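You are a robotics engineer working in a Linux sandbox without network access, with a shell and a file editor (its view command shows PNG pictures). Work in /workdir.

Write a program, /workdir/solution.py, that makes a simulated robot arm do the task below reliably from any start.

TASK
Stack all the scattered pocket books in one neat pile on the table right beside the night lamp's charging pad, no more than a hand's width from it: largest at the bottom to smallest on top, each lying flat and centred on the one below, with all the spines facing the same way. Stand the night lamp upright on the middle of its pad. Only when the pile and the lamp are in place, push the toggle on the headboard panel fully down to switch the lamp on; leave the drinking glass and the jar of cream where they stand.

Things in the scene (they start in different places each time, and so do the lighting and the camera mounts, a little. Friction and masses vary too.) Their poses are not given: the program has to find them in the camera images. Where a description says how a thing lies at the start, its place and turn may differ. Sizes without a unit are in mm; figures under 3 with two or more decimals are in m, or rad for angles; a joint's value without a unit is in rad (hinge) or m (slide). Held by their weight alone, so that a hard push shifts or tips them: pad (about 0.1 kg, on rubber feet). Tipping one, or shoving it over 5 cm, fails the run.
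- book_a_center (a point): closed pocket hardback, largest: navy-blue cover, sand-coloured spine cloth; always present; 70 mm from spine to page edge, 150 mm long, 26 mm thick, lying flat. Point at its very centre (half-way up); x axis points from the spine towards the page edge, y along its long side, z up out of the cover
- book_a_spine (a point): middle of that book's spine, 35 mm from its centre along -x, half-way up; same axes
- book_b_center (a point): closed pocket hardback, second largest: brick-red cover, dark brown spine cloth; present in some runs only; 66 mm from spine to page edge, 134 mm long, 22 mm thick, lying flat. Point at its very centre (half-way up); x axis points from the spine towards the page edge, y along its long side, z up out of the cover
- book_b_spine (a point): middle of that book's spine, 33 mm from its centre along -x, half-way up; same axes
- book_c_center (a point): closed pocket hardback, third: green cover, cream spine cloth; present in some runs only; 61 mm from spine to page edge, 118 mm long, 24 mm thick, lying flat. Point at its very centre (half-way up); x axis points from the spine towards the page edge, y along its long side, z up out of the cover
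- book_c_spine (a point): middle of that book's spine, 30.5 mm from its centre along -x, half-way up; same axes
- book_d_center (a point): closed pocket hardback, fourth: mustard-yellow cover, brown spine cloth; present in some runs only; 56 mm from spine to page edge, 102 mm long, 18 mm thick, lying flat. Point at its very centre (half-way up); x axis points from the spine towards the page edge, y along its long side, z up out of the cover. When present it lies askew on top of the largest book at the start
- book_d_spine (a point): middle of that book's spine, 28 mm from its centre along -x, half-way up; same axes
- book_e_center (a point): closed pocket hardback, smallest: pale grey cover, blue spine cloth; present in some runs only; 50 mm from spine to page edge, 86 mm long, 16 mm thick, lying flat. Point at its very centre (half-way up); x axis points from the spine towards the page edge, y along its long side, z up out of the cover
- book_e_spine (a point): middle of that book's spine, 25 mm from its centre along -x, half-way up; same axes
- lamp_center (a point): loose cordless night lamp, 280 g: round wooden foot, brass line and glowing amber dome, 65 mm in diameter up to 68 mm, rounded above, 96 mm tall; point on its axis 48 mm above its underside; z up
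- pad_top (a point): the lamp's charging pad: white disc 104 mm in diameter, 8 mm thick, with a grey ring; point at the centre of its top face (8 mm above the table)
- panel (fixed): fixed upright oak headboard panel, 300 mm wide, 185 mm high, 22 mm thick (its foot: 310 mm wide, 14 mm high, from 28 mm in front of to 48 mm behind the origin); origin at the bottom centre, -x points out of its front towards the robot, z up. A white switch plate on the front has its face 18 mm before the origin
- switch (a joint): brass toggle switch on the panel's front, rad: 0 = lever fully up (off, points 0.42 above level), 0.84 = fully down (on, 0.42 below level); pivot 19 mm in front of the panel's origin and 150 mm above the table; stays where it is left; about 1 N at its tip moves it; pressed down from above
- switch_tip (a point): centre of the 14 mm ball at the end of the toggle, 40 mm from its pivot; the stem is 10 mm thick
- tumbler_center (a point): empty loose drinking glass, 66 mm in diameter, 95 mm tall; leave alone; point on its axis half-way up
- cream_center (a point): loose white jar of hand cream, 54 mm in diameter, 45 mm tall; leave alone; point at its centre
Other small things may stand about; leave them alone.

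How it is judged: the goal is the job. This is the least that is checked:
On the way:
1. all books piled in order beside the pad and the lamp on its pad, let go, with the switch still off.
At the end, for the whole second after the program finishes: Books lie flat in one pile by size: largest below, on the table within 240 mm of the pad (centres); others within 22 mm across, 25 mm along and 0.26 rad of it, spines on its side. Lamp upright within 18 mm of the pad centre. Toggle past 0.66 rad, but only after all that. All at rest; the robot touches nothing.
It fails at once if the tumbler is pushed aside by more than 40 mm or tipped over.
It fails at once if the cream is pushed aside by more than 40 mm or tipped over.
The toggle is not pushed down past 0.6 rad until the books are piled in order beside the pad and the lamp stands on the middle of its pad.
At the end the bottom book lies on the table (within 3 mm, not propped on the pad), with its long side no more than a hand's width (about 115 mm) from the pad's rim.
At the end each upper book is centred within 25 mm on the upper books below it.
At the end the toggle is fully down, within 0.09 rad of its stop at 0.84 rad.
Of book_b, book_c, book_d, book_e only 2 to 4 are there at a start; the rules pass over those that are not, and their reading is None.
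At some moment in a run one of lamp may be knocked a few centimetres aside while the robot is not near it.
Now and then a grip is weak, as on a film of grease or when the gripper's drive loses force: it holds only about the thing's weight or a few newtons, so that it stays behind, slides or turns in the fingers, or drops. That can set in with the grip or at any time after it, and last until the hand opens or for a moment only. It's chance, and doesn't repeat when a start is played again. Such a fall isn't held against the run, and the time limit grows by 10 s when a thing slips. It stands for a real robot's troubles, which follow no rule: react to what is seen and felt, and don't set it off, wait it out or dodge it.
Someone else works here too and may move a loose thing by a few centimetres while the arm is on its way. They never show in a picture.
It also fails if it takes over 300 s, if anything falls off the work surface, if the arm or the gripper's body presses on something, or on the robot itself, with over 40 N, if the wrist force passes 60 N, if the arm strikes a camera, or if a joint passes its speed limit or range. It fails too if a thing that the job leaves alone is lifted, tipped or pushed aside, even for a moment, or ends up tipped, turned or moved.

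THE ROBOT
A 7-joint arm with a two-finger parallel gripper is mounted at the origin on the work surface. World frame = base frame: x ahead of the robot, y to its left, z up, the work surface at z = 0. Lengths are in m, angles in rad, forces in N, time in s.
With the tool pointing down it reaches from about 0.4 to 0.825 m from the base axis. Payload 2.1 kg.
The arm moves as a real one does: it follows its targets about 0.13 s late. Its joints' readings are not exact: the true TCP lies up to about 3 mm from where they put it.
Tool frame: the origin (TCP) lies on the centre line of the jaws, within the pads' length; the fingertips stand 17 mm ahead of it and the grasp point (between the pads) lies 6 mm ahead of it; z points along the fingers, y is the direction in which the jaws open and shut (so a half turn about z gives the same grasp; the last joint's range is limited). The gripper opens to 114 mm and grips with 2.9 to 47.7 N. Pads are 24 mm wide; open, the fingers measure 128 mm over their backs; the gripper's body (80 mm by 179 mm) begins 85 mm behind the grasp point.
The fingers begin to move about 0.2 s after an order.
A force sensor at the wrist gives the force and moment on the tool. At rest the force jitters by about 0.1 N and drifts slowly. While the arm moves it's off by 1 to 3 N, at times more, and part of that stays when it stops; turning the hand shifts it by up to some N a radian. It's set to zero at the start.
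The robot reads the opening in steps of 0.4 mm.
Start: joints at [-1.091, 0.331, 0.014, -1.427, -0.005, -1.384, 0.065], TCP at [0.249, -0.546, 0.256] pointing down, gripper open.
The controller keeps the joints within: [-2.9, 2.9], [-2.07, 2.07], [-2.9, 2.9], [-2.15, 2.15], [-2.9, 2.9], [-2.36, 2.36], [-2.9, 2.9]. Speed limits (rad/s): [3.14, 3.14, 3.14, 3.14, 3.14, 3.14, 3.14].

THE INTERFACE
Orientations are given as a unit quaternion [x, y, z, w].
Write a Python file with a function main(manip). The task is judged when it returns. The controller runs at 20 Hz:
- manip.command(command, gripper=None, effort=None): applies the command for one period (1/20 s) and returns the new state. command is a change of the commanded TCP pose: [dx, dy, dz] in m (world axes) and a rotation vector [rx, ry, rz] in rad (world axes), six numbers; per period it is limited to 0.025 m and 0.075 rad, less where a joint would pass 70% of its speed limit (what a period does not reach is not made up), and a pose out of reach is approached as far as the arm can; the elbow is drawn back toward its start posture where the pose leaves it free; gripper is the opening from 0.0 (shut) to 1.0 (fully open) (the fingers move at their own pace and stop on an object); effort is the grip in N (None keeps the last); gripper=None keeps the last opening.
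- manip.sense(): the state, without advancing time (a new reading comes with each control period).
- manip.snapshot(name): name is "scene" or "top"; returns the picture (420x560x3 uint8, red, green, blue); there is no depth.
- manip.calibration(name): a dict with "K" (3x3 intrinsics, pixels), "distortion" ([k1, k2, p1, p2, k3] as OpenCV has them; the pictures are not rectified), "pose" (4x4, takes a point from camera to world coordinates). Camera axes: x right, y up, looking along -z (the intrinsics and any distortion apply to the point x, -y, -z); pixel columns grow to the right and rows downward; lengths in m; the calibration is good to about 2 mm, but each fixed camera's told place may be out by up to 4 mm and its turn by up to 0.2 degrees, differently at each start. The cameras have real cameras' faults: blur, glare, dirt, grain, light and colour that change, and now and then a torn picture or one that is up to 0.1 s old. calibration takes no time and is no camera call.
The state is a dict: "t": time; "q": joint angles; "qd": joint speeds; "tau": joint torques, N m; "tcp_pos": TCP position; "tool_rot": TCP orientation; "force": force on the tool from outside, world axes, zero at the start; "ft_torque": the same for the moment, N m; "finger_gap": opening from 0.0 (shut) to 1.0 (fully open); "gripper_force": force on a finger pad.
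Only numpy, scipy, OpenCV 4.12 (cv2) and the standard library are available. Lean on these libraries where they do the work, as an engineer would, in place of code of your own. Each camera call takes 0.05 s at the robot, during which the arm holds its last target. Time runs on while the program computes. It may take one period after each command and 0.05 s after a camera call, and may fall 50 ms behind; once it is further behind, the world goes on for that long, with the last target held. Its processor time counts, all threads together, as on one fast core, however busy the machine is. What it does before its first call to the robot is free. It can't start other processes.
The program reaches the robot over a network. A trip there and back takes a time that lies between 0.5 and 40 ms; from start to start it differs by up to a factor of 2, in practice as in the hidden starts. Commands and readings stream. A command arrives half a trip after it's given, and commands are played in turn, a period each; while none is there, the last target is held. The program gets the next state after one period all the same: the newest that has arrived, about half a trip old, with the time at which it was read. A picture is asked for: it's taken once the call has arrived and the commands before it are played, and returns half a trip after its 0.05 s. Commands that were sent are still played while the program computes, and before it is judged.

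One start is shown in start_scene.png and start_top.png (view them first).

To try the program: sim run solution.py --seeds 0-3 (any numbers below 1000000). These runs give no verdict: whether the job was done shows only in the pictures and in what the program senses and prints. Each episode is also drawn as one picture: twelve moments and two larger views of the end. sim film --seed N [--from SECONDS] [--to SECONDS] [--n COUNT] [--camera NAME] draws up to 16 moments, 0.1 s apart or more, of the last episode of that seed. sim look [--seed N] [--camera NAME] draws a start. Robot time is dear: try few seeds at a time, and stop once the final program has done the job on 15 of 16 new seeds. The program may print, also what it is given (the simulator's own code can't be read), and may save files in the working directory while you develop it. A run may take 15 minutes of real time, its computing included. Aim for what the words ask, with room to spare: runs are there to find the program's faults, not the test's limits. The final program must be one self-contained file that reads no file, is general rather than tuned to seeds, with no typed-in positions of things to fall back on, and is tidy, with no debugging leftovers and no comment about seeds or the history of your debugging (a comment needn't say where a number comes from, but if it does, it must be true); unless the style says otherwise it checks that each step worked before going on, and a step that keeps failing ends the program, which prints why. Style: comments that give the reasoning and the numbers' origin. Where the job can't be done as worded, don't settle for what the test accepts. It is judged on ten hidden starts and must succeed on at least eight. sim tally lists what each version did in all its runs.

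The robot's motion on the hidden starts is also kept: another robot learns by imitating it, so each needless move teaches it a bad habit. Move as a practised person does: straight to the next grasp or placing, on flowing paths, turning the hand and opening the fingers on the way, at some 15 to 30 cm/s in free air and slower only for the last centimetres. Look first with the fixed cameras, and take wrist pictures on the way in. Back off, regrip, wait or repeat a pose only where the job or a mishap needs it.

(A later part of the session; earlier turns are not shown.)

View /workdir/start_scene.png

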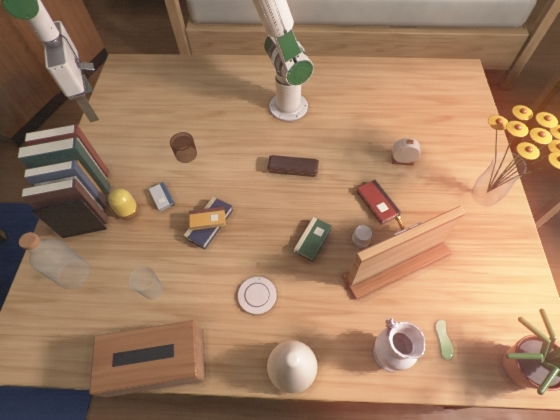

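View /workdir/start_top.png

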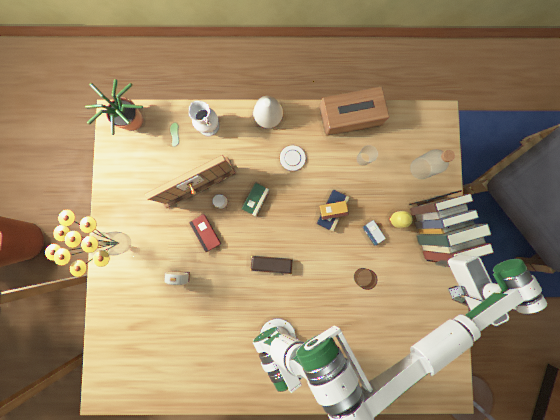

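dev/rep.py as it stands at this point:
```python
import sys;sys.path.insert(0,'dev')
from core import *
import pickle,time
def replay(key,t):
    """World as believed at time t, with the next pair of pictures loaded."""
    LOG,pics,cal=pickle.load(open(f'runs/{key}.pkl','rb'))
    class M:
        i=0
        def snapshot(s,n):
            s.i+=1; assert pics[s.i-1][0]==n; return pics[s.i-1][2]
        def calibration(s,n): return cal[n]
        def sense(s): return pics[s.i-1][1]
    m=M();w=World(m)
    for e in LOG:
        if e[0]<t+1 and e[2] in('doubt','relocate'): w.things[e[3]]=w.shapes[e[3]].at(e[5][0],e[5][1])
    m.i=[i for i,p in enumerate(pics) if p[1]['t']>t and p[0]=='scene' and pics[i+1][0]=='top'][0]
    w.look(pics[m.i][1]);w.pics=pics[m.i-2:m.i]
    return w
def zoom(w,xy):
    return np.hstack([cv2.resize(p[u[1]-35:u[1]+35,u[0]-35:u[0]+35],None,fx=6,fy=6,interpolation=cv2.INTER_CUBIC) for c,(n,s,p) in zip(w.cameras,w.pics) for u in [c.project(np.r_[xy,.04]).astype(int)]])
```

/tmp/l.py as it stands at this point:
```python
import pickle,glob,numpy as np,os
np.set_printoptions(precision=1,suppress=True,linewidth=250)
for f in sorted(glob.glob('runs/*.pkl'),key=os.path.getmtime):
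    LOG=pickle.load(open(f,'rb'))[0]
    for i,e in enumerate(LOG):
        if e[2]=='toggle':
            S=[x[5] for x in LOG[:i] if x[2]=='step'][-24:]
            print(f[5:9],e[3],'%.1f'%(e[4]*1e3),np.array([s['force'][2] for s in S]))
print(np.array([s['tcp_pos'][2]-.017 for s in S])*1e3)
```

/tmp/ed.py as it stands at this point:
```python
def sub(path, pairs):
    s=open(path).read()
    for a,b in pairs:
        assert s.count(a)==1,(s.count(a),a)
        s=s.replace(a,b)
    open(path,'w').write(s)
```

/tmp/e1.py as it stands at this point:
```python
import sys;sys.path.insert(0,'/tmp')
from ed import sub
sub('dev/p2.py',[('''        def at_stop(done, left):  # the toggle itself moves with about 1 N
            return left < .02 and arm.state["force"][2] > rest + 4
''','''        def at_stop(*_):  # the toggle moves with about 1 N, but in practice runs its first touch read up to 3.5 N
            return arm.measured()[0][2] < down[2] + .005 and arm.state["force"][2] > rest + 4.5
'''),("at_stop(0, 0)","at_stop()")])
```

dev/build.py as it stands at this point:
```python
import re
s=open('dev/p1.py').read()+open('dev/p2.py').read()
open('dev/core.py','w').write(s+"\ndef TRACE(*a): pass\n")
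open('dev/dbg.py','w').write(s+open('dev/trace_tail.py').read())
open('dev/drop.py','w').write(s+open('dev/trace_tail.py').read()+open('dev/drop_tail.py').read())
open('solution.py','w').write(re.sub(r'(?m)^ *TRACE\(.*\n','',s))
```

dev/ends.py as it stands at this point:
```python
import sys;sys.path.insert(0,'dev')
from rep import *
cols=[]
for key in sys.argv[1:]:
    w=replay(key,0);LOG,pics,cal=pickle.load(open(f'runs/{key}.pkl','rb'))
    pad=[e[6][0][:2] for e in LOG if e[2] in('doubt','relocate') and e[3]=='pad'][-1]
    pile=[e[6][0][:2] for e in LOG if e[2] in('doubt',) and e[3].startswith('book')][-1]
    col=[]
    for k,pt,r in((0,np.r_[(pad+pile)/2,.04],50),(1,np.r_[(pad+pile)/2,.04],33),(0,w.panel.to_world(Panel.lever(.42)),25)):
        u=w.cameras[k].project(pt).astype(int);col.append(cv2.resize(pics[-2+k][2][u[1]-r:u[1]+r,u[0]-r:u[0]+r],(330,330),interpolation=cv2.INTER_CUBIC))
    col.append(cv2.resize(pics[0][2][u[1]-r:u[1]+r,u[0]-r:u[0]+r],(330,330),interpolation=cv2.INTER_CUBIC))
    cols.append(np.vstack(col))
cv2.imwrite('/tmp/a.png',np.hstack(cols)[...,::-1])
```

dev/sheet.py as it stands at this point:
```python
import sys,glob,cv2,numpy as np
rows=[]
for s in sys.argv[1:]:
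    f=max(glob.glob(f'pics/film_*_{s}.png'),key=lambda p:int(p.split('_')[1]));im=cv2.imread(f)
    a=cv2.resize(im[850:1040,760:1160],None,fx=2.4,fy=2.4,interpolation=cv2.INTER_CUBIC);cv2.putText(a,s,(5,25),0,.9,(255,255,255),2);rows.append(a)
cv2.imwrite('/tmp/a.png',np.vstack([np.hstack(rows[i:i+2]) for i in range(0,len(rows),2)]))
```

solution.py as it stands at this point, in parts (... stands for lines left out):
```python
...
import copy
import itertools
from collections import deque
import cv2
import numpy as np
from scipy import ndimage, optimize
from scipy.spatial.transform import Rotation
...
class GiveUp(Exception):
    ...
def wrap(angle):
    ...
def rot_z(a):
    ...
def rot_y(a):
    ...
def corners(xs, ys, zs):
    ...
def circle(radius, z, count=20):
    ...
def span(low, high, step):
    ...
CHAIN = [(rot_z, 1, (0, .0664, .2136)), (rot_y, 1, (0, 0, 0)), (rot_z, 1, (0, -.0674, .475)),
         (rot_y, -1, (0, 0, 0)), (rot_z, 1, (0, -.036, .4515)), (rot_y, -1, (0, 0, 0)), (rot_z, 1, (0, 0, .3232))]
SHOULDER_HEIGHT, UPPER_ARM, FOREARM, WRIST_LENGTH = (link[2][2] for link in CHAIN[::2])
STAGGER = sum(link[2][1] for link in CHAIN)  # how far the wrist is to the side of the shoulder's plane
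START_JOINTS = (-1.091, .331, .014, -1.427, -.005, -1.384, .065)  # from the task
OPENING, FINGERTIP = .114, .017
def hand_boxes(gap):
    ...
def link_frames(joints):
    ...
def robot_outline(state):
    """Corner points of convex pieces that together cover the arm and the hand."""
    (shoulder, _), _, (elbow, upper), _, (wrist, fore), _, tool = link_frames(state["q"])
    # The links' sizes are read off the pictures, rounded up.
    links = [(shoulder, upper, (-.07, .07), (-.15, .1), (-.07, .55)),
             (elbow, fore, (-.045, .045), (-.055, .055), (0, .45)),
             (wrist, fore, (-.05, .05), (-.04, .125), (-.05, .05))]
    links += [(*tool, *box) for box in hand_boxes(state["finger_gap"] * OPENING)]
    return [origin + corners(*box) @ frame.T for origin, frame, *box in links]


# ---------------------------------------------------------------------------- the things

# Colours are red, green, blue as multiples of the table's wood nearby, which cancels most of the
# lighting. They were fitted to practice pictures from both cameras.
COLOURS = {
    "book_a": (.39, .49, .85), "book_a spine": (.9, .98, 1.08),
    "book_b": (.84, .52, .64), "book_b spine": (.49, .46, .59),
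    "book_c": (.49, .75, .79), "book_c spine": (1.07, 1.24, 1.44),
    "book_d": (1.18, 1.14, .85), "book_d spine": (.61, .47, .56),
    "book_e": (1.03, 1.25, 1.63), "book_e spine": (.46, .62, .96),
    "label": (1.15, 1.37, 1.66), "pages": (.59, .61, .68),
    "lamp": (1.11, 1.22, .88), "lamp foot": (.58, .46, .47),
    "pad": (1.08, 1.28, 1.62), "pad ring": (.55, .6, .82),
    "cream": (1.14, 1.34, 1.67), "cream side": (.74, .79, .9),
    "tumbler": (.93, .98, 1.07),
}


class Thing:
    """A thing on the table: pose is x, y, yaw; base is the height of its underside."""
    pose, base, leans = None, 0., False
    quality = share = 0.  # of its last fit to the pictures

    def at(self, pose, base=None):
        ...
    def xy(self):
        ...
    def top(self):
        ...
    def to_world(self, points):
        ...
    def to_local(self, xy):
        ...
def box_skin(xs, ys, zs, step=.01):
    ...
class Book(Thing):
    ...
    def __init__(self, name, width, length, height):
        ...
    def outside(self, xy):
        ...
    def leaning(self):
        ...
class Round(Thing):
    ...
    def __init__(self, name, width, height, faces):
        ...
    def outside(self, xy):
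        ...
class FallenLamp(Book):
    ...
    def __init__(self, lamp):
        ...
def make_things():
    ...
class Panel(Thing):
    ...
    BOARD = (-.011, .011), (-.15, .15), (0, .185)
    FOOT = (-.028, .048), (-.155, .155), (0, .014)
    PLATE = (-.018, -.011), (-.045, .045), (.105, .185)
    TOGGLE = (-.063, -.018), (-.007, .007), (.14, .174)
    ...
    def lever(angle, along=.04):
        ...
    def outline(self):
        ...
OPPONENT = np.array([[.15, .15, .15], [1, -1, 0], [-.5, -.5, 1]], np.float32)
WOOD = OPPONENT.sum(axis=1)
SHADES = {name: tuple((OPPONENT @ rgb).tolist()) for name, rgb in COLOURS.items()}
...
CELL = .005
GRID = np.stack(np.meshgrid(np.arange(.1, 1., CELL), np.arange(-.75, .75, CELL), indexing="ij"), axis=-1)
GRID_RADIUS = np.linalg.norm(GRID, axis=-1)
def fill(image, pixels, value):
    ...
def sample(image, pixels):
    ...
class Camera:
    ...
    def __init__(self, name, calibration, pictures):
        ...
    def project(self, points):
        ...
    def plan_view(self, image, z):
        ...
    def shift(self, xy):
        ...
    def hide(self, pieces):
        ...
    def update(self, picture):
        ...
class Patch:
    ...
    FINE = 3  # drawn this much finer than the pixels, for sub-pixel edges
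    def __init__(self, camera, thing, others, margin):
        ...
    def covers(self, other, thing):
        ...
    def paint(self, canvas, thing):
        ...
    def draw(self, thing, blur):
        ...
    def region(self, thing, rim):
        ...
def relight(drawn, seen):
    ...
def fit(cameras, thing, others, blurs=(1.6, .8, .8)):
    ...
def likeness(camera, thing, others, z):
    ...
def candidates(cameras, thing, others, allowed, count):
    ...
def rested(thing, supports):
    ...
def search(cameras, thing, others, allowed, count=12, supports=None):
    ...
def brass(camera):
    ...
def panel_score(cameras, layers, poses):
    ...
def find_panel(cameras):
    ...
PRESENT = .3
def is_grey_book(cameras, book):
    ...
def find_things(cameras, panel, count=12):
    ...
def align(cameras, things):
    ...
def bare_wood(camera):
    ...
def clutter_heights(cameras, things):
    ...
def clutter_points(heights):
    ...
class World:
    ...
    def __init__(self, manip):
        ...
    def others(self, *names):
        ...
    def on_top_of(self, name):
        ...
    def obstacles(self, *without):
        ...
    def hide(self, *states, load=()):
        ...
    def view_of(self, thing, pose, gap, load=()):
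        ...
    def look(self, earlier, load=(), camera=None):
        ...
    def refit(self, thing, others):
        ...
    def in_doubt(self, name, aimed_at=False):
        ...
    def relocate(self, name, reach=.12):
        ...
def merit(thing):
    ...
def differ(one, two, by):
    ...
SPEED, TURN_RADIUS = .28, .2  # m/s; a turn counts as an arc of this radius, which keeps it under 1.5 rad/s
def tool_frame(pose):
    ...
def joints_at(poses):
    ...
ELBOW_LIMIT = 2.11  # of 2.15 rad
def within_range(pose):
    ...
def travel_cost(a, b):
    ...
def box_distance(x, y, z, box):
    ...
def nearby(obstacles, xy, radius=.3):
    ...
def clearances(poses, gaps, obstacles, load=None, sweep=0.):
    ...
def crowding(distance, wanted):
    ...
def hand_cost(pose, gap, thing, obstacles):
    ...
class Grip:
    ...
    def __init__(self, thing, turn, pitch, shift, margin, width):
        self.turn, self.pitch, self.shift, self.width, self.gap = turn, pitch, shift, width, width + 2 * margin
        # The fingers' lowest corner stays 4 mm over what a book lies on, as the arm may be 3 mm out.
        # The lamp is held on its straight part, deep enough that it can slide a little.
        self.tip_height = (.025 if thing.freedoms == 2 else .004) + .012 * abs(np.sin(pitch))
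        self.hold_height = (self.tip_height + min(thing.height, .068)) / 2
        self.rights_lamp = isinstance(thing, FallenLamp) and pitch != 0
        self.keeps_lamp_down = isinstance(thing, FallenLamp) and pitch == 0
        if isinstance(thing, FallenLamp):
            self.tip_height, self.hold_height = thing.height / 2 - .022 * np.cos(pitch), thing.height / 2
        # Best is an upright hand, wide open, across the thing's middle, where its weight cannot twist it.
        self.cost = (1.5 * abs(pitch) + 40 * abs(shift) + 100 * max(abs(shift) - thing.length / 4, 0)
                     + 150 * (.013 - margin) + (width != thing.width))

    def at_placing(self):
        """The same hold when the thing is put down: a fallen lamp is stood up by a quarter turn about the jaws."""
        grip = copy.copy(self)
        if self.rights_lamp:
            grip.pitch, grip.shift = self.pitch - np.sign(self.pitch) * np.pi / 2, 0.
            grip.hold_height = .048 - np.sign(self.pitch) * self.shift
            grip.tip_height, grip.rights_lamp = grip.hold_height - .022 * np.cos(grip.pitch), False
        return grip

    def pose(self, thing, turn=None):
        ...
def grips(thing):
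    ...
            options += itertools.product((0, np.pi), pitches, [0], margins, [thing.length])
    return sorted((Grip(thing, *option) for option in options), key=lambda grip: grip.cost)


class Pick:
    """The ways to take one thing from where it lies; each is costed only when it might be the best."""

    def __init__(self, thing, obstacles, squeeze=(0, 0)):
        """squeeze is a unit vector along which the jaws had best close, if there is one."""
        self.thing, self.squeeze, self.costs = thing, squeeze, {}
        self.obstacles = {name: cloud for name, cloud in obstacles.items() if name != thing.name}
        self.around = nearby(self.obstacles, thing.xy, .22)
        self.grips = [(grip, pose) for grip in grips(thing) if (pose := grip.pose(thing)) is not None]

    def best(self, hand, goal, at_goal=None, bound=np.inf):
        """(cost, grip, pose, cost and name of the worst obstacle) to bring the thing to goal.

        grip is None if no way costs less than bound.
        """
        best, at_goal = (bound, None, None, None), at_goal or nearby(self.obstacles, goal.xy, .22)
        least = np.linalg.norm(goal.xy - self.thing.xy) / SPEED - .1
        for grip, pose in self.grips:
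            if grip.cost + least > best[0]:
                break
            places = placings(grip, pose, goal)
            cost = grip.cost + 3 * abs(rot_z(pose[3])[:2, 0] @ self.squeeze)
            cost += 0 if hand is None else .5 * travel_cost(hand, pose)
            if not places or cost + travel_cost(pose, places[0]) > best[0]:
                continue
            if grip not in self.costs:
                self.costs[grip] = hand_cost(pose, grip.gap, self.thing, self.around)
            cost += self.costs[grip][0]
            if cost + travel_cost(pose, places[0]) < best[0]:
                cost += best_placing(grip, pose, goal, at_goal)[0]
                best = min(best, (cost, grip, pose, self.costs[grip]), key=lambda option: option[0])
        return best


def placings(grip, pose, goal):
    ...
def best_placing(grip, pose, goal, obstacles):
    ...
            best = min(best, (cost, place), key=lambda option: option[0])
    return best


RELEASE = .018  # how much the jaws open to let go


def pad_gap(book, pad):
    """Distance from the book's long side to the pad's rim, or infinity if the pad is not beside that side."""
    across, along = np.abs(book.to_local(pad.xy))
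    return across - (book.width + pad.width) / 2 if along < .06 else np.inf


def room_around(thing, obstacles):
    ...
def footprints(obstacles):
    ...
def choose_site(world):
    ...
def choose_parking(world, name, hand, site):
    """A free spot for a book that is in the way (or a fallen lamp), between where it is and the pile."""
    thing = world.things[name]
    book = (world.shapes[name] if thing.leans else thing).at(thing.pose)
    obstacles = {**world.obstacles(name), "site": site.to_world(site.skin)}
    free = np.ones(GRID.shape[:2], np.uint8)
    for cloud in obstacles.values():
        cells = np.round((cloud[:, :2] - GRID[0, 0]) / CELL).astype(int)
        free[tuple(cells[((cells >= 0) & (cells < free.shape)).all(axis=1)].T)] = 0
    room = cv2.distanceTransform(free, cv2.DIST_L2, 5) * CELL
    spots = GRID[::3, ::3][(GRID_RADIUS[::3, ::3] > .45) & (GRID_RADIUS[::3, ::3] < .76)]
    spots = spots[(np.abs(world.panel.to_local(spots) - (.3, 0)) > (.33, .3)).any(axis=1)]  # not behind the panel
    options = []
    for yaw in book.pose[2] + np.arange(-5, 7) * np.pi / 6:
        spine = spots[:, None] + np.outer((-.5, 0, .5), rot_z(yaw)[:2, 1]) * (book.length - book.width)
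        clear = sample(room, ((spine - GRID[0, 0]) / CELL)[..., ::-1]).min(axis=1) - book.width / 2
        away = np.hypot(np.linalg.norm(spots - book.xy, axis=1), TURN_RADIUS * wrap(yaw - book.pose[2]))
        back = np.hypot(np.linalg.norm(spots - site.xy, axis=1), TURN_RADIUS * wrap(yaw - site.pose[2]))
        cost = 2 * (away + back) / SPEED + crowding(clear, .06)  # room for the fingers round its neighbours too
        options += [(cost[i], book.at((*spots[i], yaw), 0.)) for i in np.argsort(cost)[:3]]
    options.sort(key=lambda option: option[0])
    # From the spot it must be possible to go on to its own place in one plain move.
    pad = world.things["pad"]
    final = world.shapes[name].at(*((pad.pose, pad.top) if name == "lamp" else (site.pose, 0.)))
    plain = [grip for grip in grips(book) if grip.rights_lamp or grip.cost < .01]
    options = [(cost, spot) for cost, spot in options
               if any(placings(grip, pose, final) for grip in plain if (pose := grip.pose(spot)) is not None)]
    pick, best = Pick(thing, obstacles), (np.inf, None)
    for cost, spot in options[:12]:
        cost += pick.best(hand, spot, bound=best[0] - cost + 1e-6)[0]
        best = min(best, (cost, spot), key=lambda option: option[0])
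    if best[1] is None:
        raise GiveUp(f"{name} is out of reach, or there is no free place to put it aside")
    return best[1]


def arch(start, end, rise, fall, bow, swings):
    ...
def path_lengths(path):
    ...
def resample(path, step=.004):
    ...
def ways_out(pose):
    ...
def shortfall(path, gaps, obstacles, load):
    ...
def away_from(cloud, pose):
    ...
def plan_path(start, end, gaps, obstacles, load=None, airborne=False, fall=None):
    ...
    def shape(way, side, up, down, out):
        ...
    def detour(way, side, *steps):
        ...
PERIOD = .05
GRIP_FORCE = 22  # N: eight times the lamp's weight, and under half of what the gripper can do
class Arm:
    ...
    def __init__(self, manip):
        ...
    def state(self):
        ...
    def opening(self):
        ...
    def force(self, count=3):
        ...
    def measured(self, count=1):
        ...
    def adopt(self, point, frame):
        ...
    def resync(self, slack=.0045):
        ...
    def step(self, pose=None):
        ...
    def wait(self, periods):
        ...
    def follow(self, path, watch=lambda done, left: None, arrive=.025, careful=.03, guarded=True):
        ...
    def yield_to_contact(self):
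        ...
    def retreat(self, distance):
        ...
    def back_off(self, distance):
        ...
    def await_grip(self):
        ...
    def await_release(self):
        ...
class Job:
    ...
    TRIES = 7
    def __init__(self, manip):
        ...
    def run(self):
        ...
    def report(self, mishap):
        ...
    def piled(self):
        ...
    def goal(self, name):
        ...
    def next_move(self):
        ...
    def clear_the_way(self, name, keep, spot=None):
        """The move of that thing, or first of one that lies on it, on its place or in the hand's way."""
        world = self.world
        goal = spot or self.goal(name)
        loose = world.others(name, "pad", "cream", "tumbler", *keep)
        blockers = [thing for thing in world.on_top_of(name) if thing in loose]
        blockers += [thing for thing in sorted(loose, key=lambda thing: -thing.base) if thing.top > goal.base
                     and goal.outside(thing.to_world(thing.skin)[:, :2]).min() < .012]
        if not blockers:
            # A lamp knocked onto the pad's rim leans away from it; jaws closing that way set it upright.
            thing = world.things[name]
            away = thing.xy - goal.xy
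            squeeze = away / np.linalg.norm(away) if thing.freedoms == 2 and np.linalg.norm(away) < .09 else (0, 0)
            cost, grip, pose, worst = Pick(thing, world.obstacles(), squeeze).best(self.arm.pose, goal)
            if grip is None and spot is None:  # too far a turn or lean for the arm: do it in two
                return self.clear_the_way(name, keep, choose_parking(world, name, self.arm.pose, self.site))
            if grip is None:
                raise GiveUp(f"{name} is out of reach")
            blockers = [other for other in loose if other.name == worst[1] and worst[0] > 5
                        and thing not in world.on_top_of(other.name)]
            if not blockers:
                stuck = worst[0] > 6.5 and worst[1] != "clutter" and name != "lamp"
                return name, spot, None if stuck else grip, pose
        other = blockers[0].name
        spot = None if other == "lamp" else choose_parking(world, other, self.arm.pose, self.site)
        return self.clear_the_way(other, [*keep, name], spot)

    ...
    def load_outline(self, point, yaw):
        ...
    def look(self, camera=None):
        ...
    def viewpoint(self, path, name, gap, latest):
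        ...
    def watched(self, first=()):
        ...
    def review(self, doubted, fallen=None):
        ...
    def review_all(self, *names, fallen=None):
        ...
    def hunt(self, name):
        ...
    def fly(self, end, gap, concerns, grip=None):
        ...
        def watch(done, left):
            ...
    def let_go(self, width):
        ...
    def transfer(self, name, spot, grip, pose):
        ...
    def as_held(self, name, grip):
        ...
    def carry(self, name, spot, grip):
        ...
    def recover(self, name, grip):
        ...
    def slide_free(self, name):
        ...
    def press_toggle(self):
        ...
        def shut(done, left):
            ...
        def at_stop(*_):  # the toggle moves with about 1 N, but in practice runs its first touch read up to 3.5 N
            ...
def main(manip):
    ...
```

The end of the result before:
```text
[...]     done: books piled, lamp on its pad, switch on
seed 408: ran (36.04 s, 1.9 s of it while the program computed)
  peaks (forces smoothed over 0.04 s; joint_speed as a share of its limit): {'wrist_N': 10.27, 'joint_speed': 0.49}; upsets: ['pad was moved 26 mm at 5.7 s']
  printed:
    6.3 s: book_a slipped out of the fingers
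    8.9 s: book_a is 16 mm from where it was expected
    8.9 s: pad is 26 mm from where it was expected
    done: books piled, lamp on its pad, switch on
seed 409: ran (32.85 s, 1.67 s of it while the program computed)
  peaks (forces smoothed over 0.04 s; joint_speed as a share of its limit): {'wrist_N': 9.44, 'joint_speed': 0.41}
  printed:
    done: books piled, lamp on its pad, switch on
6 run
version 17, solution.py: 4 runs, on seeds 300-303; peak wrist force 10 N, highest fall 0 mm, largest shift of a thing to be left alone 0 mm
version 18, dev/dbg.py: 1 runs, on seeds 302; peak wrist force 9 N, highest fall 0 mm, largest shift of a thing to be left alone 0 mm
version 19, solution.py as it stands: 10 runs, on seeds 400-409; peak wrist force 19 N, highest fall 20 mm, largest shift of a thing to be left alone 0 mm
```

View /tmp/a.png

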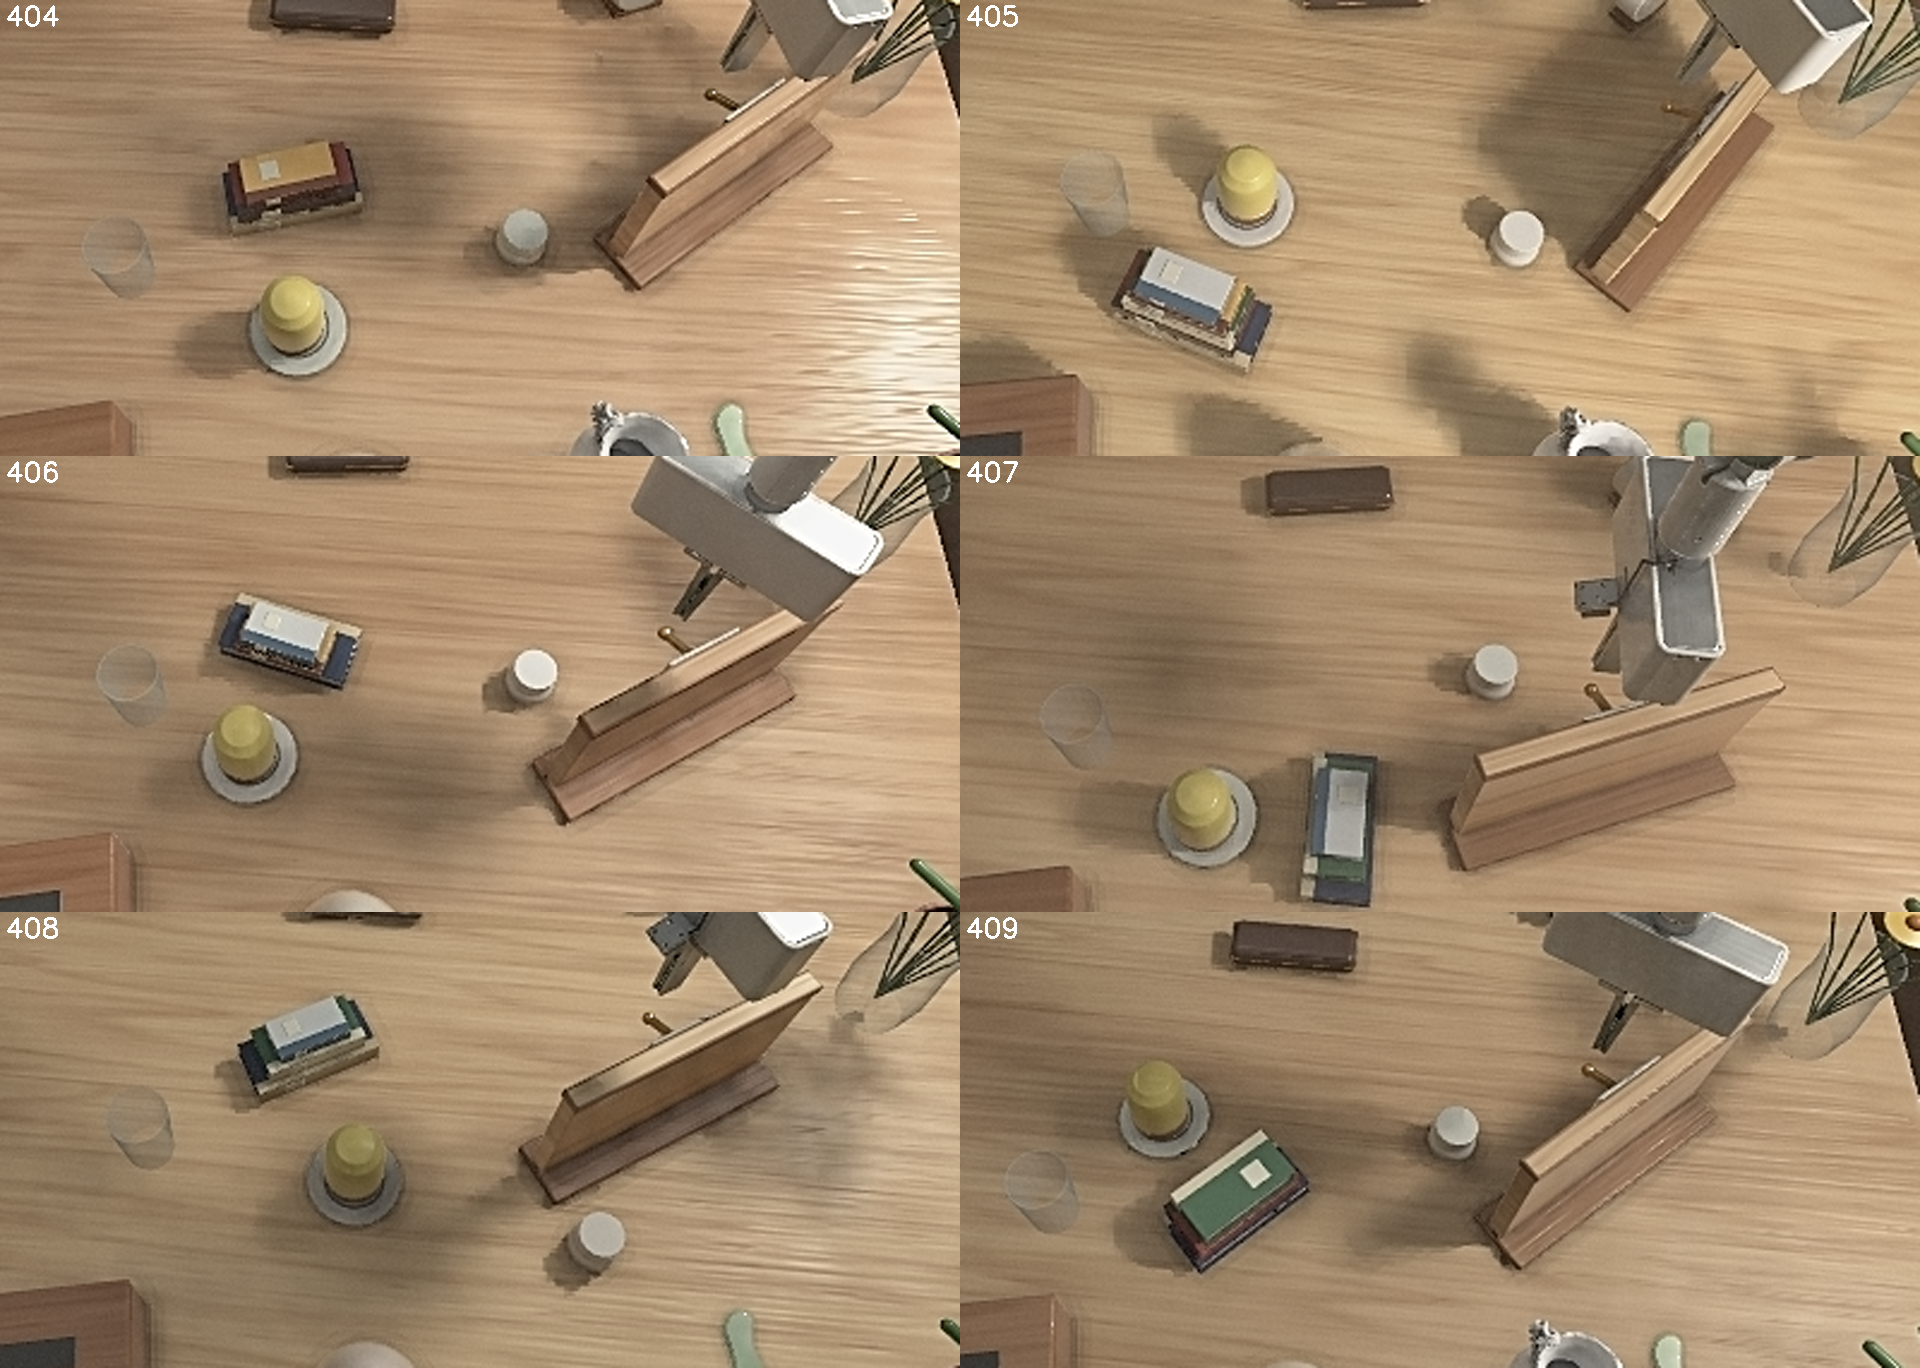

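```bash
cd /workdir; export OMP_NUM_THREADS=1; sim run dev/dbg.py --seeds 405,406 | tee /tmp/r.txt | grep -v drawn; for k in $(grep KEY /tmp/r.txt | awk '{print $2}'); do python3 dev/an.py $k 33 70 | grep -E "lamp|flown|pad"; cp /tmp/p.png /tmp/p_$k.png; echo; done
```

```text
seed 405: ran (69.06 s, 2.21 s of it while the program computed)
  peaks (forces smoothed over 0.04 s; joint_speed as a share of its limit): {'wrist_N': 7.95, 'joint_speed': 0.41}; upsets: ['lamp knocked at 47.4 s']
  printed:
    4.9 s: book_d slipped out of the fingers
    48.8 s: lamp is 74 mm from where it was expected
    57.5 s: lamp is 20 mm from where it was expected
    done: books piled, lamp on its pad, switch on
    KEY 17c26adf
seed 406: ran (59.15 s, 2.91 s of it while the program computed)
  peaks (forces smoothed over 0.04 s; joint_speed as a share of its limit): {'wrist_N': 8.28, 'joint_speed': 0.48}; upsets: ['lamp knocked at 31.7 s']
  printed:
    33.1 s: lamp is 70 mm from where it was expected
    37.5 s: no proper hold on lamp
    40.5 s: no proper hold on lamp
    done: books piled, lamp on its pad, switch on
    KEY 16a7cd23
2 run
33.28 doubt pad 1 d [-0.7 -0.5  0. ] z 0.000 q 0.96 sh 0.83
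34.33 flown [None]
34.38 plan book_e 1.5 {'pitch': 0.0, 'shift': 0.0, 'gap': 0.076} (np.float64(0.008052432895397976), 'pad')
36.22 doubt pad 1 d [-0.7 -0.2  0. ] z 0.000 q 0.96 sh 0.93
36.77 flown [None]
36.98 doubt pad 2 d [ 0.1 -0.3  0. ] z 0.000 q 0.93 sh 1.00
36.98 doubt lamp 2 d [ 0.1 -0.2  0. ] z 0.000 q 0.67 sh 1.00
38.67 doubt pad 1 d [0. 0. 0.] z 0.000 q 0.00 sh 0.00
39.47 flown [None]
39.59 plan lamp 2.1 {'pitch': 0.0, 'shift': 0.0, 'gap': 0.091} (np.float64(0.0), 'tumbler')
41.08 doubt lamp 1 d [0. 0. 0.] z 0.000 q 0.57 sh 0.44
42.83 flown [None]
43.03 doubt pad 2 d [-0.1  0.1  0. ] z 0.000 q 0.93 sh 1.00
43.03 doubt lamp 2 d [-1.1 -0.5  0. ] z 0.000 q 0.82 sh 0.50
45.32 doubt pad 1 d [-0.5 -0.1  0. ] z 0.000 q 0.95 sh 0.73
46.02 flown [None]
48.98 doubt pad 2 d [-1.2  2.   0. ] z 0.000 q 0.51 sh 0.36
48.98 doubt lamp 2 d [17.  -8.9  0. ] z 0.008 q -0.20 sh 1.00
49.26 relocate lamp 2 d [ 70.4 -22.5   0. ] z 0.000 q 0.60 sh 0.84
49.26 relocate pad 2 d [0.5 0.3 0. ] z 0.000 q 0.74 sh 1.00
49.42 plan lamp 4.5 {'pitch': 0.0, 'shift': 0.0, 'gap': 0.091} (np.float64(0.2378953448192784), 'book_e')
49.52 plan lamp 4.5 {'pitch': 0.0, 'shift': 0.0, 'gap': 0.091} (np.float64(0.2378953448192784), 'book_e')
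51.51 doubt lamp 1 d [-0.9 -0.3  0. ] z 0.000 q 0.77 sh 0.73
51.51 doubt pad 1 d [-2.   0.7  0. ] z 0.000 q 0.89 sh 0.39
52.81 flown [None]
53.02 doubt pad 2 d [0. 0. 0.] z 0.000 q 0.00 sh 0.00
53.02 doubt lamp 2 d [0. 0. 0.] z 0.000 q 0.19 sh 0.13
54.10 doubt pad 1 d [0. 0. 0.] z 0.000 q 0.00 sh 0.01
54.80 flown [None]
57.67 doubt pad 2 d [-1.7  0.3  0. ] z 0.000 q 0.61 sh 0.35
57.67 doubt lamp 2 d [-16.4   2.5   0. ] z 0.008 q 0.77 sh 1.00
57.93 relocate lamp 2 d [-20.1   2.5   0. ] z 0.008 q 0.81 sh 1.00
57.93 relocate pad 2 d [-2.2  0.2  0. ] z 0.000 q 0.87 sh 0.52
58.02 plan lamp 1.4 {'pitch': 0.0, 'shift': 0.0, 'gap': 0.091} (np.float64(0.0), 'book_d')
58.02 plan lamp 1.4 {'pitch': 0.0, 'shift': 0.0, 'gap': 0.091} (np.float64(0.0), 'book_d')
59.95 doubt lamp 1 d [-2.  -0.1  0. ] z 0.008 q 0.83 sh 1.00
59.95 doubt pad 1 d [-1.4 -0.3  0. ] z 0.000 q 0.89 sh 0.50
61.25 flown [None]
61.46 doubt pad 2 d [-1.3 -0.3  0. ] z 0.000 q 0.93 sh 0.31
61.46 doubt lamp 2 d [-2.  -0.3  0. ] z 0.008 q 0.00 sh 0.09
62.34 doubt pad 1 d [-2.1 -0.4  0. ] z 0.000 q 0.96 sh 0.44
63.14 flown [None]
65.96 doubt pad 2 d [-0.1  0.8  0. ] z 0.000 q 0.78 sh 0.36
65.96 doubt lamp 2 d [-3.  -0.3  0. ] z 0.008 q 0.81 sh 1.00
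67.58 doubt pad 2 d [0.3 0.4 0. ] z 0.000 q 0.81 sh 0.39
67.58 doubt lamp 2 d [-0.7 -0.2  0. ] z 0.008 q 0.82 sh 1.00

33.25 doubt pad 2 d [0. 0. 0.] z 0.000 q 0.43 sh 0.36
33.25 doubt lamp 2 d [-2.7 16.7  0. ] z 0.008 q -0.20 sh 1.00
33.62 relocate lamp 2 d [-23.7  66.2   0. ] z 0.000 q 0.57 sh 1.00
33.62 relocate pad 2 d [-1.2 -0.2  0. ] z 0.000 q 0.77 sh 0.90
33.72 plan lamp 1.8 {'pitch': 0.0, 'shift': 0.0, 'gap': 0.091} (np.float64(0.48505818682015106), 'pad')
33.78 plan lamp 1.8 {'pitch': 0.0, 'shift': 0.0, 'gap': 0.091} (np.float64(0.48505818682015106), 'pad')
35.73 doubt lamp 1 d [0. 0. 0.] z 0.000 q 0.44 sh 0.66
35.73 doubt pad 1 d [ 1.3 -1.1  0. ] z 0.000 q 0.44 sh 1.00
37.02 flown [None]
37.25 doubt pad 2 d [ 0.9 -0.   0. ] z 0.000 q 0.61 sh 0.61
37.25 doubt lamp 2 d [0. 0. 0.] z 0.000 q 0.48 sh 0.38
37.38 relocate lamp 2 d [0. 0. 0.] z 0.000 q 0.48 sh 0.38
38.66 relocate lamp 2 d [0. 0. 0.] z 0.000 q 0.44 sh 0.63
38.66 doubt pad 2 d [ 1.2 -0.7  0. ] z 0.000 q 0.61 sh 0.80
38.74 plan lamp 1.0 {'pitch': 0.0, 'shift': 0.0, 'gap': 0.091} (np.float64(0.48505818682015106), 'pad')
38.88 doubt lamp 1 d [0. 0. 0.] z 0.000 q 0.42 sh 0.68
38.88 doubt pad 1 d [ 0.1 -0.4  0. ] z 0.000 q 0.49 sh 0.82
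40.02 flown [None]
40.25 doubt pad 2 d [-0.2  1.   0. ] z 0.000 q 0.63 sh 0.60
40.30 doubt lamp 2 d [0. 0. 0.] z 0.000 q 0.53 sh 0.39
40.38 relocate lamp 2 d [0. 0. 0.] z 0.000 q 0.53 sh 0.39
41.66 relocate lamp 2 d [0. 0. 0.] z 0.000 q 0.43 sh 0.65
41.66 doubt pad 2 d [-0.  -0.1  0. ] z 0.000 q 0.61 sh 0.80
41.71 plan lamp 1.0 {'pitch': 0.0, 'shift': 0.0, 'gap': 0.091} (np.float64(0.48505818682015106), 'pad')
41.85 doubt lamp 1 d [0. 0. 0.] z 0.000 q 0.42 sh 0.69
41.85 doubt pad 1 d [ 0.1 -0.2  0. ] z 0.000 q 0.50 sh 0.82
43.00 flown [None]
43.22 doubt pad 2 d [-0.3  1.1  0. ] z 0.000 q 0.64 sh 0.61
43.22 doubt lamp 2 d [0. 0. 0.] z 0.000 q 0.52 sh 0.40
43.33 relocate lamp 2 d [0. 0. 0.] z 0.000 q 0.52 sh 0.40
44.12 doubt pad 1 d [-0.5  2.5  0. ] z 0.000 q 0.80 sh 0.55
44.92 flown [None]
47.64 doubt pad 2 d [-1.1  2.6  0. ] z 0.000 q 0.73 sh 0.36
47.64 doubt lamp 2 d [  4.3 -11.    0. ] z 0.008 q 0.85 sh 1.00
47.75 plan lamp 1.0 {'pitch': 0.0, 'shift': 0.0, 'gap': 0.091} (np.float64(0.0), 'book_d')
47.82 plan lamp 1.0 {'pitch': 0.0, 'shift': 0.0, 'gap': 0.091} (np.float64(0.0), 'book_d')
49.80 doubt lamp 1 d [-1.2 -2.1  0. ] z 0.008 q 0.83 sh 0.90
49.80 doubt pad 1 d [-1.4  1.9  0. ] z 0.000 q 0.89 sh 0.38
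51.10 flown [None]
51.33 doubt pad 2 d [0. 0. 0.] z 0.000 q 0.79 sh 0.26
51.33 doubt lamp 2 d [0. 0. 0.] z 0.008 q 0.76 sh 0.50
52.16 doubt pad 1 d [-1.5  1.3  0. ] z 0.000 q 0.94 sh 0.27
52.91 flown [None]
55.88 doubt pad 2 d [-0.9  1.6  0. ] z 0.000 q 0.90 sh 0.36
55.88 doubt lamp 2 d [ 1.3 -1.   0. ] z 0.008 q 0.88 sh 1.00
57.55 doubt pad 2 d [-0.9  1.9  0. ] z 0.000 q 0.89 sh 0.35
57.55 doubt lamp 2 d [ 0.1 -0.3  0. ] z 0.008 q 0.88 sh 1.00
```

```bash
cd /workdir; export OMP_NUM_THREADS=1; cat > /tmp/l.py <<'EOF'
import sys;sys.path.insert(0,'dev')
from rep import *
np.set_printoptions(precision=3,suppress=True,linewidth=200)
ims=[]
for key,t,tg in(('17c26adf',49.0,53.4),('16a7cd23',33.28,37.45),('17daa3fd',34.25,38.4)):
    w=replay(key,t);l=w.relocate('lamp');pad=w.things['pad'];o=w.others('lamp');away=(l.xy-pad.xy);print(key,l.pose,l.quality,'dist',np.linalg.norm(away),'dir',np.arctan2(*away[::-1]))
    ims.append(zoom(w,l.xy))
    LOG=pickle.load(open(f'runs/{key}.pkl','rb'))[0];S=[e for e in LOG if e[2]=='step' and tg-.3<e[0]<tg+1]
    print(S[0][3],np.array([e[5]['finger_gap']*114 for e in S]).round(1))
    for tilt in (0,.08,.14,.2,.26,.32):
        s=copy.copy(w.shapes['lamp']);R=Rotation.from_rotvec((0,tilt,0));off=(R.apply((0,0,.048))[0],0,R.apply(s.hull)[:,2].min())
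        s.faces=[(R.apply(f)-off,c) for f,c in s.faces];s.hull=R.apply(s.hull)-off
        f=fit(w.fresh,s.at((*l.xy,np.arctan2(*away[::-1])),0),o,(1.6,1.,.8));print('  ',tilt,'%.2f'%f.quality,(f.xy-l.xy)*1e3,np.linalg.norm(f.xy-pad.xy).round(3))
cv2.imwrite('/tmp/a.png',np.vstack(ims)[...,::-1])
EOF
python3 /tmp/l.py
```

View /tmp/a.png

```text
17c26adf [ 0.634 -0.093  0.   ] 0.6025185966759801 dist 0.07386289878626853 dir -0.3099815330918736
[ 0.634 -0.093  0.025 -0.393  0.   ] [85.6 79.5 73.1 66.2 64.7 64.7 64.7 64.7 64.7 64.7 64.7 64.7 64.7 64.7 64.7 64.7 64.7 64.7 64.7 64.7 64.7 64.7 64.7 64.7]
   0 0.60 [0.059 0.117] 0.074
   0.08 0.62 [-0.569  0.325] 0.073
   0.14 0.64 [-0.831  0.644] 0.073
   0.2 0.65 [-1.495  0.629] 0.072
   0.26 0.65 [-1.938  0.319] 0.072
   0.32 0.64 [-2.267 -0.392] 0.072
16a7cd23 [ 0.657 -0.017  0.   ] 0.5684671767146613 dist 0.07028507877971939 dir 1.9152621351568415
[ 0.657 -0.017  0.025  0.393  0.   ] [74.2 74.2 74.2 74.2 74.2 74.2 75.  78.8 84.9 88.7 90.2 90.6 90.9 90.9 90.9 90.9 90.9 90.9 90.9 90.9]
   0 0.57 [-0.05   0.042] 0.07
   0.08 0.60 [ 0.808 -0.281] 0.07
   0.14 0.63 [ 1.899 -0.413] 0.069
   0.2 0.66 [ 2.485 -0.521] 0.069
   0.26 0.66 [ 2.69  -0.225] 0.069
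   0.32 0.66 [2.657 0.413] 0.07
17daa3fd [0.575 0.101 0.   ] 0.7324918213394886 dist 0.08408818516165073 dir 2.571655385484824
[ 0.572  0.101  0.027 -0.    -0.15 ] [77.2 70.8 67.4 67.4 67.4 67.4 67.4 67.4 67.4 67.4 67.4 67.4 67.4 67.4 67.4 67.4 67.4 67.4 67.4 67.4 67.4]
   0 0.73 [-0.069  0.194] 0.084
   0.08 0.73 [ 1.132 -0.058] 0.083
   0.14 0.71 [1.196 0.035] 0.083
   0.2 0.67 [0.254 0.726] 0.084
   0.26 0.63 [-0.813  1.343] 0.085
   0.32 0.59 [-1.867  1.805] 0.087
```

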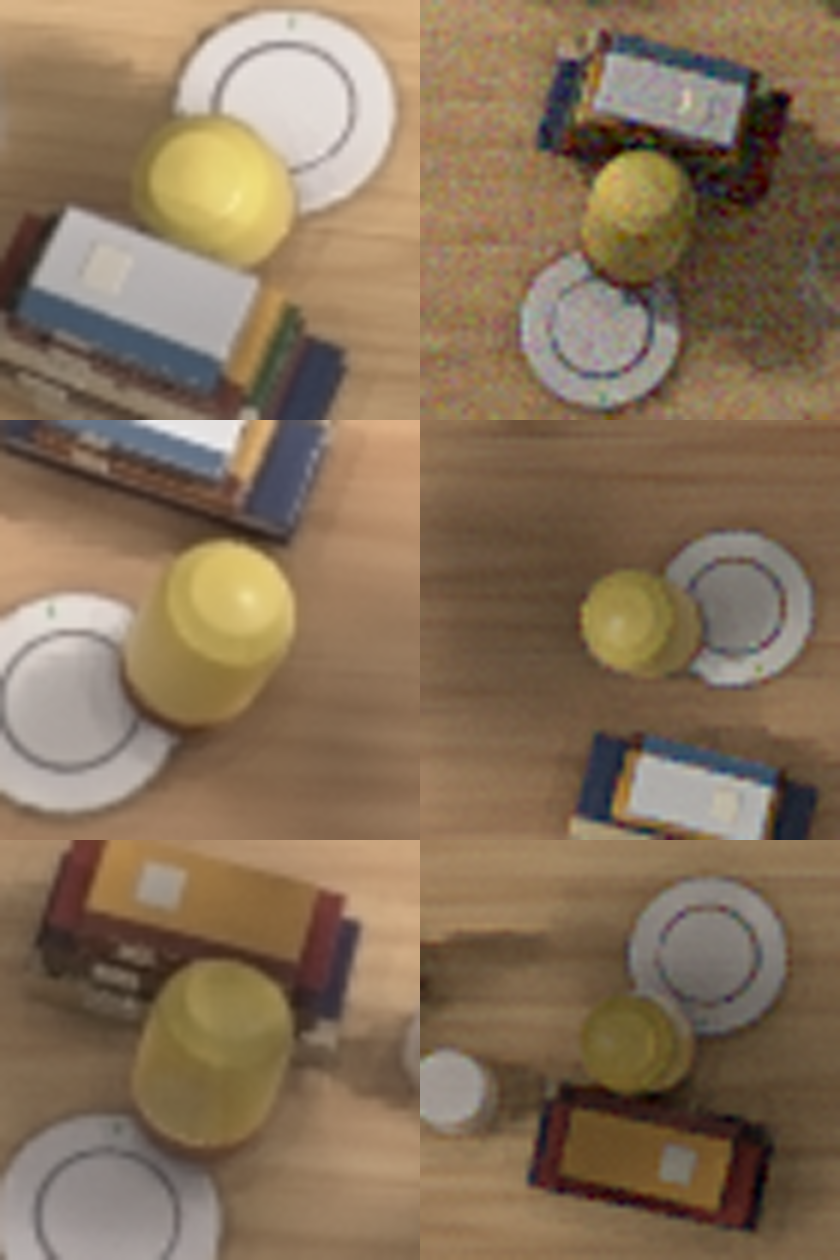

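```bash
cd /workdir; export OMP_NUM_THREADS=1; cp solution.py dev/solution_v19.py; cat > /tmp/e1.py <<'EOF'
import sys;sys.path.insert(0,'/tmp')
from ed import sub
sub('dev/p1.py',[('''    quality = share = 0.  # of its last fit to the pictures
''','''    tilt = 0.  # of a standing lamp, towards its own x axis
    quality = share = 0.  # of its last fit to the pictures
''')])
sub('dev/p2.py',[('''            # A lamp knocked onto the pad's rim leans away from it; jaws closing that way set it upright.
            thing = world.things[name]
            away = thing.xy - goal.xy
            squeeze = away / np.linalg.norm(away) if thing.freedoms == 2 and np.linalg.norm(away) < .09 else (0, 0)
            cost, grip, pose, worst = Pick(thing, world.obstacles(), squeeze).best(self.arm.pose, goal)
''','''            thing = world.things[name]
            taken = propped(thing, world.things["pad"]) if thing.freedoms == 2 else thing
            cost, grip, pose, worst = Pick(taken, world.obstacles()).best(self.arm.pose, goal)
'''),
('''    def __init__(self, thing, obstacles, squeeze=(0, 0)):
        """squeeze is a unit vector along which the jaws had best close, if there is one."""
        self.thing, self.squeeze, self.costs = thing, squeeze, {}
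''','''    def __init__(self, thing, obstacles):
        self.thing, self.costs = thing, {}
'''),
('''            cost = grip.cost + 3 * abs(rot_z(pose[3])[:2, 0] @ self.squeeze)
            cost += 0 if hand is None else .5 * travel_cost(hand, pose)
''','''            cost = grip.cost + (0 if hand is None else .5 * travel_cost(hand, pose))
'''),
('''                     + 150 * (.013 - margin) + (width != thing.width))
''','''                     + 150 * (.013 - margin) + (width != thing.width))
        # Jaws that close along a tilt jam on it. Across it they hold squarely, and the hand can take the tilt out.
        self.cost += 25 * thing.tilt * abs(np.sin(turn))
        self.levelling = thing.tilt * np.cos(turn)
'''),
('''        grip = copy.copy(self)
        if self.rights_lamp:''','''        grip = copy.copy(self)
        grip.pitch += self.levelling
        if self.rights_lamp:'''),
('''def pad_gap(book, pad):''','''def propped(lamp, pad):
    """The standing lamp with the tilt that it has if it was knocked half off the pad.

    One edge of its foot is then on the table and its underside on the 8 mm rim. The table of tilt against
    distance follows from that; it falls to zero where the lamp can stand flat on the pad or beside it.
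    """
    away = lamp.xy - pad.xy
    tilt = np.interp(np.linalg.norm(away), (.052, .061, .069, .077, .083, .087), (0, .3, .2, .16, .14, 0))
    if tilt:
        lamp = lamp.at((*lamp.xy, np.arctan2(away[1], away[0])), .028 * tilt)  # the tilt lifts its middle
        lamp.tilt = tilt
    return lamp


def pad_gap(book, pad):'''),
])
EOF
python3 /tmp/e1.py; python3 dev/build.py; awk 'length>120' solution.py; python3 -c "
import numpy as np
for t in (.3,.2,.16,.14): print(t,52+8/np.tan(t)-32.5*np.cos(t)+48*np.sin(t),(32.5*np.sin(t)+48*np.cos(t)-48)/t)"; sim run dev/dbg.py --seeds 405,406,400 | tee /tmp/r.txt | grep -v drawn; for k in $(grep KEY /tmp/r.txt | awk '{print $2}'); do python3 dev/an.py $k 30 70 | grep -E "lamp" | tail -9;echo; done
```

```text
0.3 60.998359173288726 24.868527315075422
0.2 69.14920310301774 27.49974493609546
0.16 77.134990583408 28.529695731206804
0.14 83.28508470092441 29.03942174388767
seed 405: ran (65.95 s, 2.66 s of it while the program computed)
  peaks (forces smoothed over 0.04 s; joint_speed as a share of its limit): {'wrist_N': 13.17, 'joint_speed': 0.41}; upsets: ['lamp knocked at 45.7 s']
  printed:
    46.0 s: lamp is 75 mm from where it was expected
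    done: books piled, lamp on its pad, switch on
    KEY 17c26adf
seed 406: ran (44.54 s, 1.97 s of it while the program computed)
  peaks (forces smoothed over 0.04 s; joint_speed as a share of its limit): {'wrist_N': 7.85, 'joint_speed': 0.42}; upsets: ['lamp knocked at 31.9 s']
  printed:
    33.2 s: lamp is 70 mm from where it was expected
    done: books piled, lamp on its pad, switch on
    KEY 16a7cd23
seed 400: ran (44.38 s, 1.44 s of it while the program computed)
  peaks (forces smoothed over 0.04 s; joint_speed as a share of its limit): {'wrist_N': 10.5, 'joint_speed': 0.49}; upsets: ['lamp knocked at 31.0 s']
  printed:
    31.3 s: lamp is 82 mm from where it was expected
    done: books piled, lamp on its pad, switch on
    KEY 1712ca50
3 run
48.52 doubt lamp 1 d [-1.2 -0.1  0. ] z 0.000 q 0.77 sh 0.72
49.98 doubt lamp 2 d [0. 0. 0.] z 0.000 q 0.22 sh 0.18
54.63 doubt lamp 2 d [-11.2  -1.7   0. ] z 0.008 q 0.80 sh 1.00
54.75 plan lamp 0.9 {'pitch': 0.0, 'shift': 0.0, 'gap': 0.091} (np.float64(0.0), 'book_d')
54.85 plan lamp 0.9 {'pitch': 0.0, 'shift': 0.0, 'gap': 0.091} (np.float64(0.0), 'book_d')
56.63 doubt lamp 1 d [-2.8 -0.1  0. ] z 0.008 q 0.83 sh 1.00
58.20 doubt lamp 2 d [0. 0. 0.] z 0.008 q 0.82 sh 0.50
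62.70 doubt lamp 2 d [-3. -5.  0.] z 0.008 q 0.80 sh 1.00
64.37 doubt lamp 2 d [-0.1 -0.6  0. ] z 0.008 q 0.81 sh 1.00

33.41 doubt lamp 2 d [-2.4 17.1  0. ] z 0.008 q -0.20 sh 1.00
33.74 relocate lamp 2 d [-23.8  66.2   0. ] z 0.000 q 0.57 sh 1.00
33.81 plan lamp 1.8 {'pitch': -0.15, 'shift': 0.0, 'gap': 0.091} (np.float64(0.5186752200449088), 'book_a')
33.81 plan lamp 1.8 {'pitch': -0.15, 'shift': 0.0, 'gap': 0.091} (np.float64(0.5186752200449088), 'book_a')
35.34 doubt lamp 1 d [4.3 0.5 0. ] z 0.000 q 0.56 sh 0.87
36.77 doubt lamp 2 d [0. 0. 0.] z 0.000 q 0.00 sh 0.04
41.38 doubt lamp 2 d [ 1.1 -7.8  0. ] z 0.008 q 0.87 sh 1.00
43.00 doubt lamp 2 d [ 0.6 -0.7  0. ] z 0.008 q 0.86 sh 1.00

31.43 doubt lamp 2 d [ 2.9 -2.8  0. ] z 0.008 q -0.20 sh 1.00
31.72 relocate lamp 2 d [ 72.6 -37.4   0. ] z 0.000 q 0.67 sh 1.00
31.77 plan lamp 1.5 {'pitch': 0.0, 'shift': 0.0, 'gap': 0.091} (np.float64(0.0), 'book_d')
31.77 plan lamp 1.5 {'pitch': 0.0, 'shift': 0.0, 'gap': 0.091} (np.float64(0.0), 'book_d')
34.42 doubt lamp 1 d [-0.4 -0.2  0. ] z 0.000 q 0.61 sh 1.00
35.88 doubt lamp 2 d [0. 0. 0.] z 0.000 q 0.34 sh 0.30
40.98 doubt lamp 2 d [-2.4  0.2  0. ] z 0.008 q 0.85 sh 1.00
42.80 doubt lamp 2 d [-0.1  0.   0. ] z 0.008 q 0.85 sh 1.00
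```

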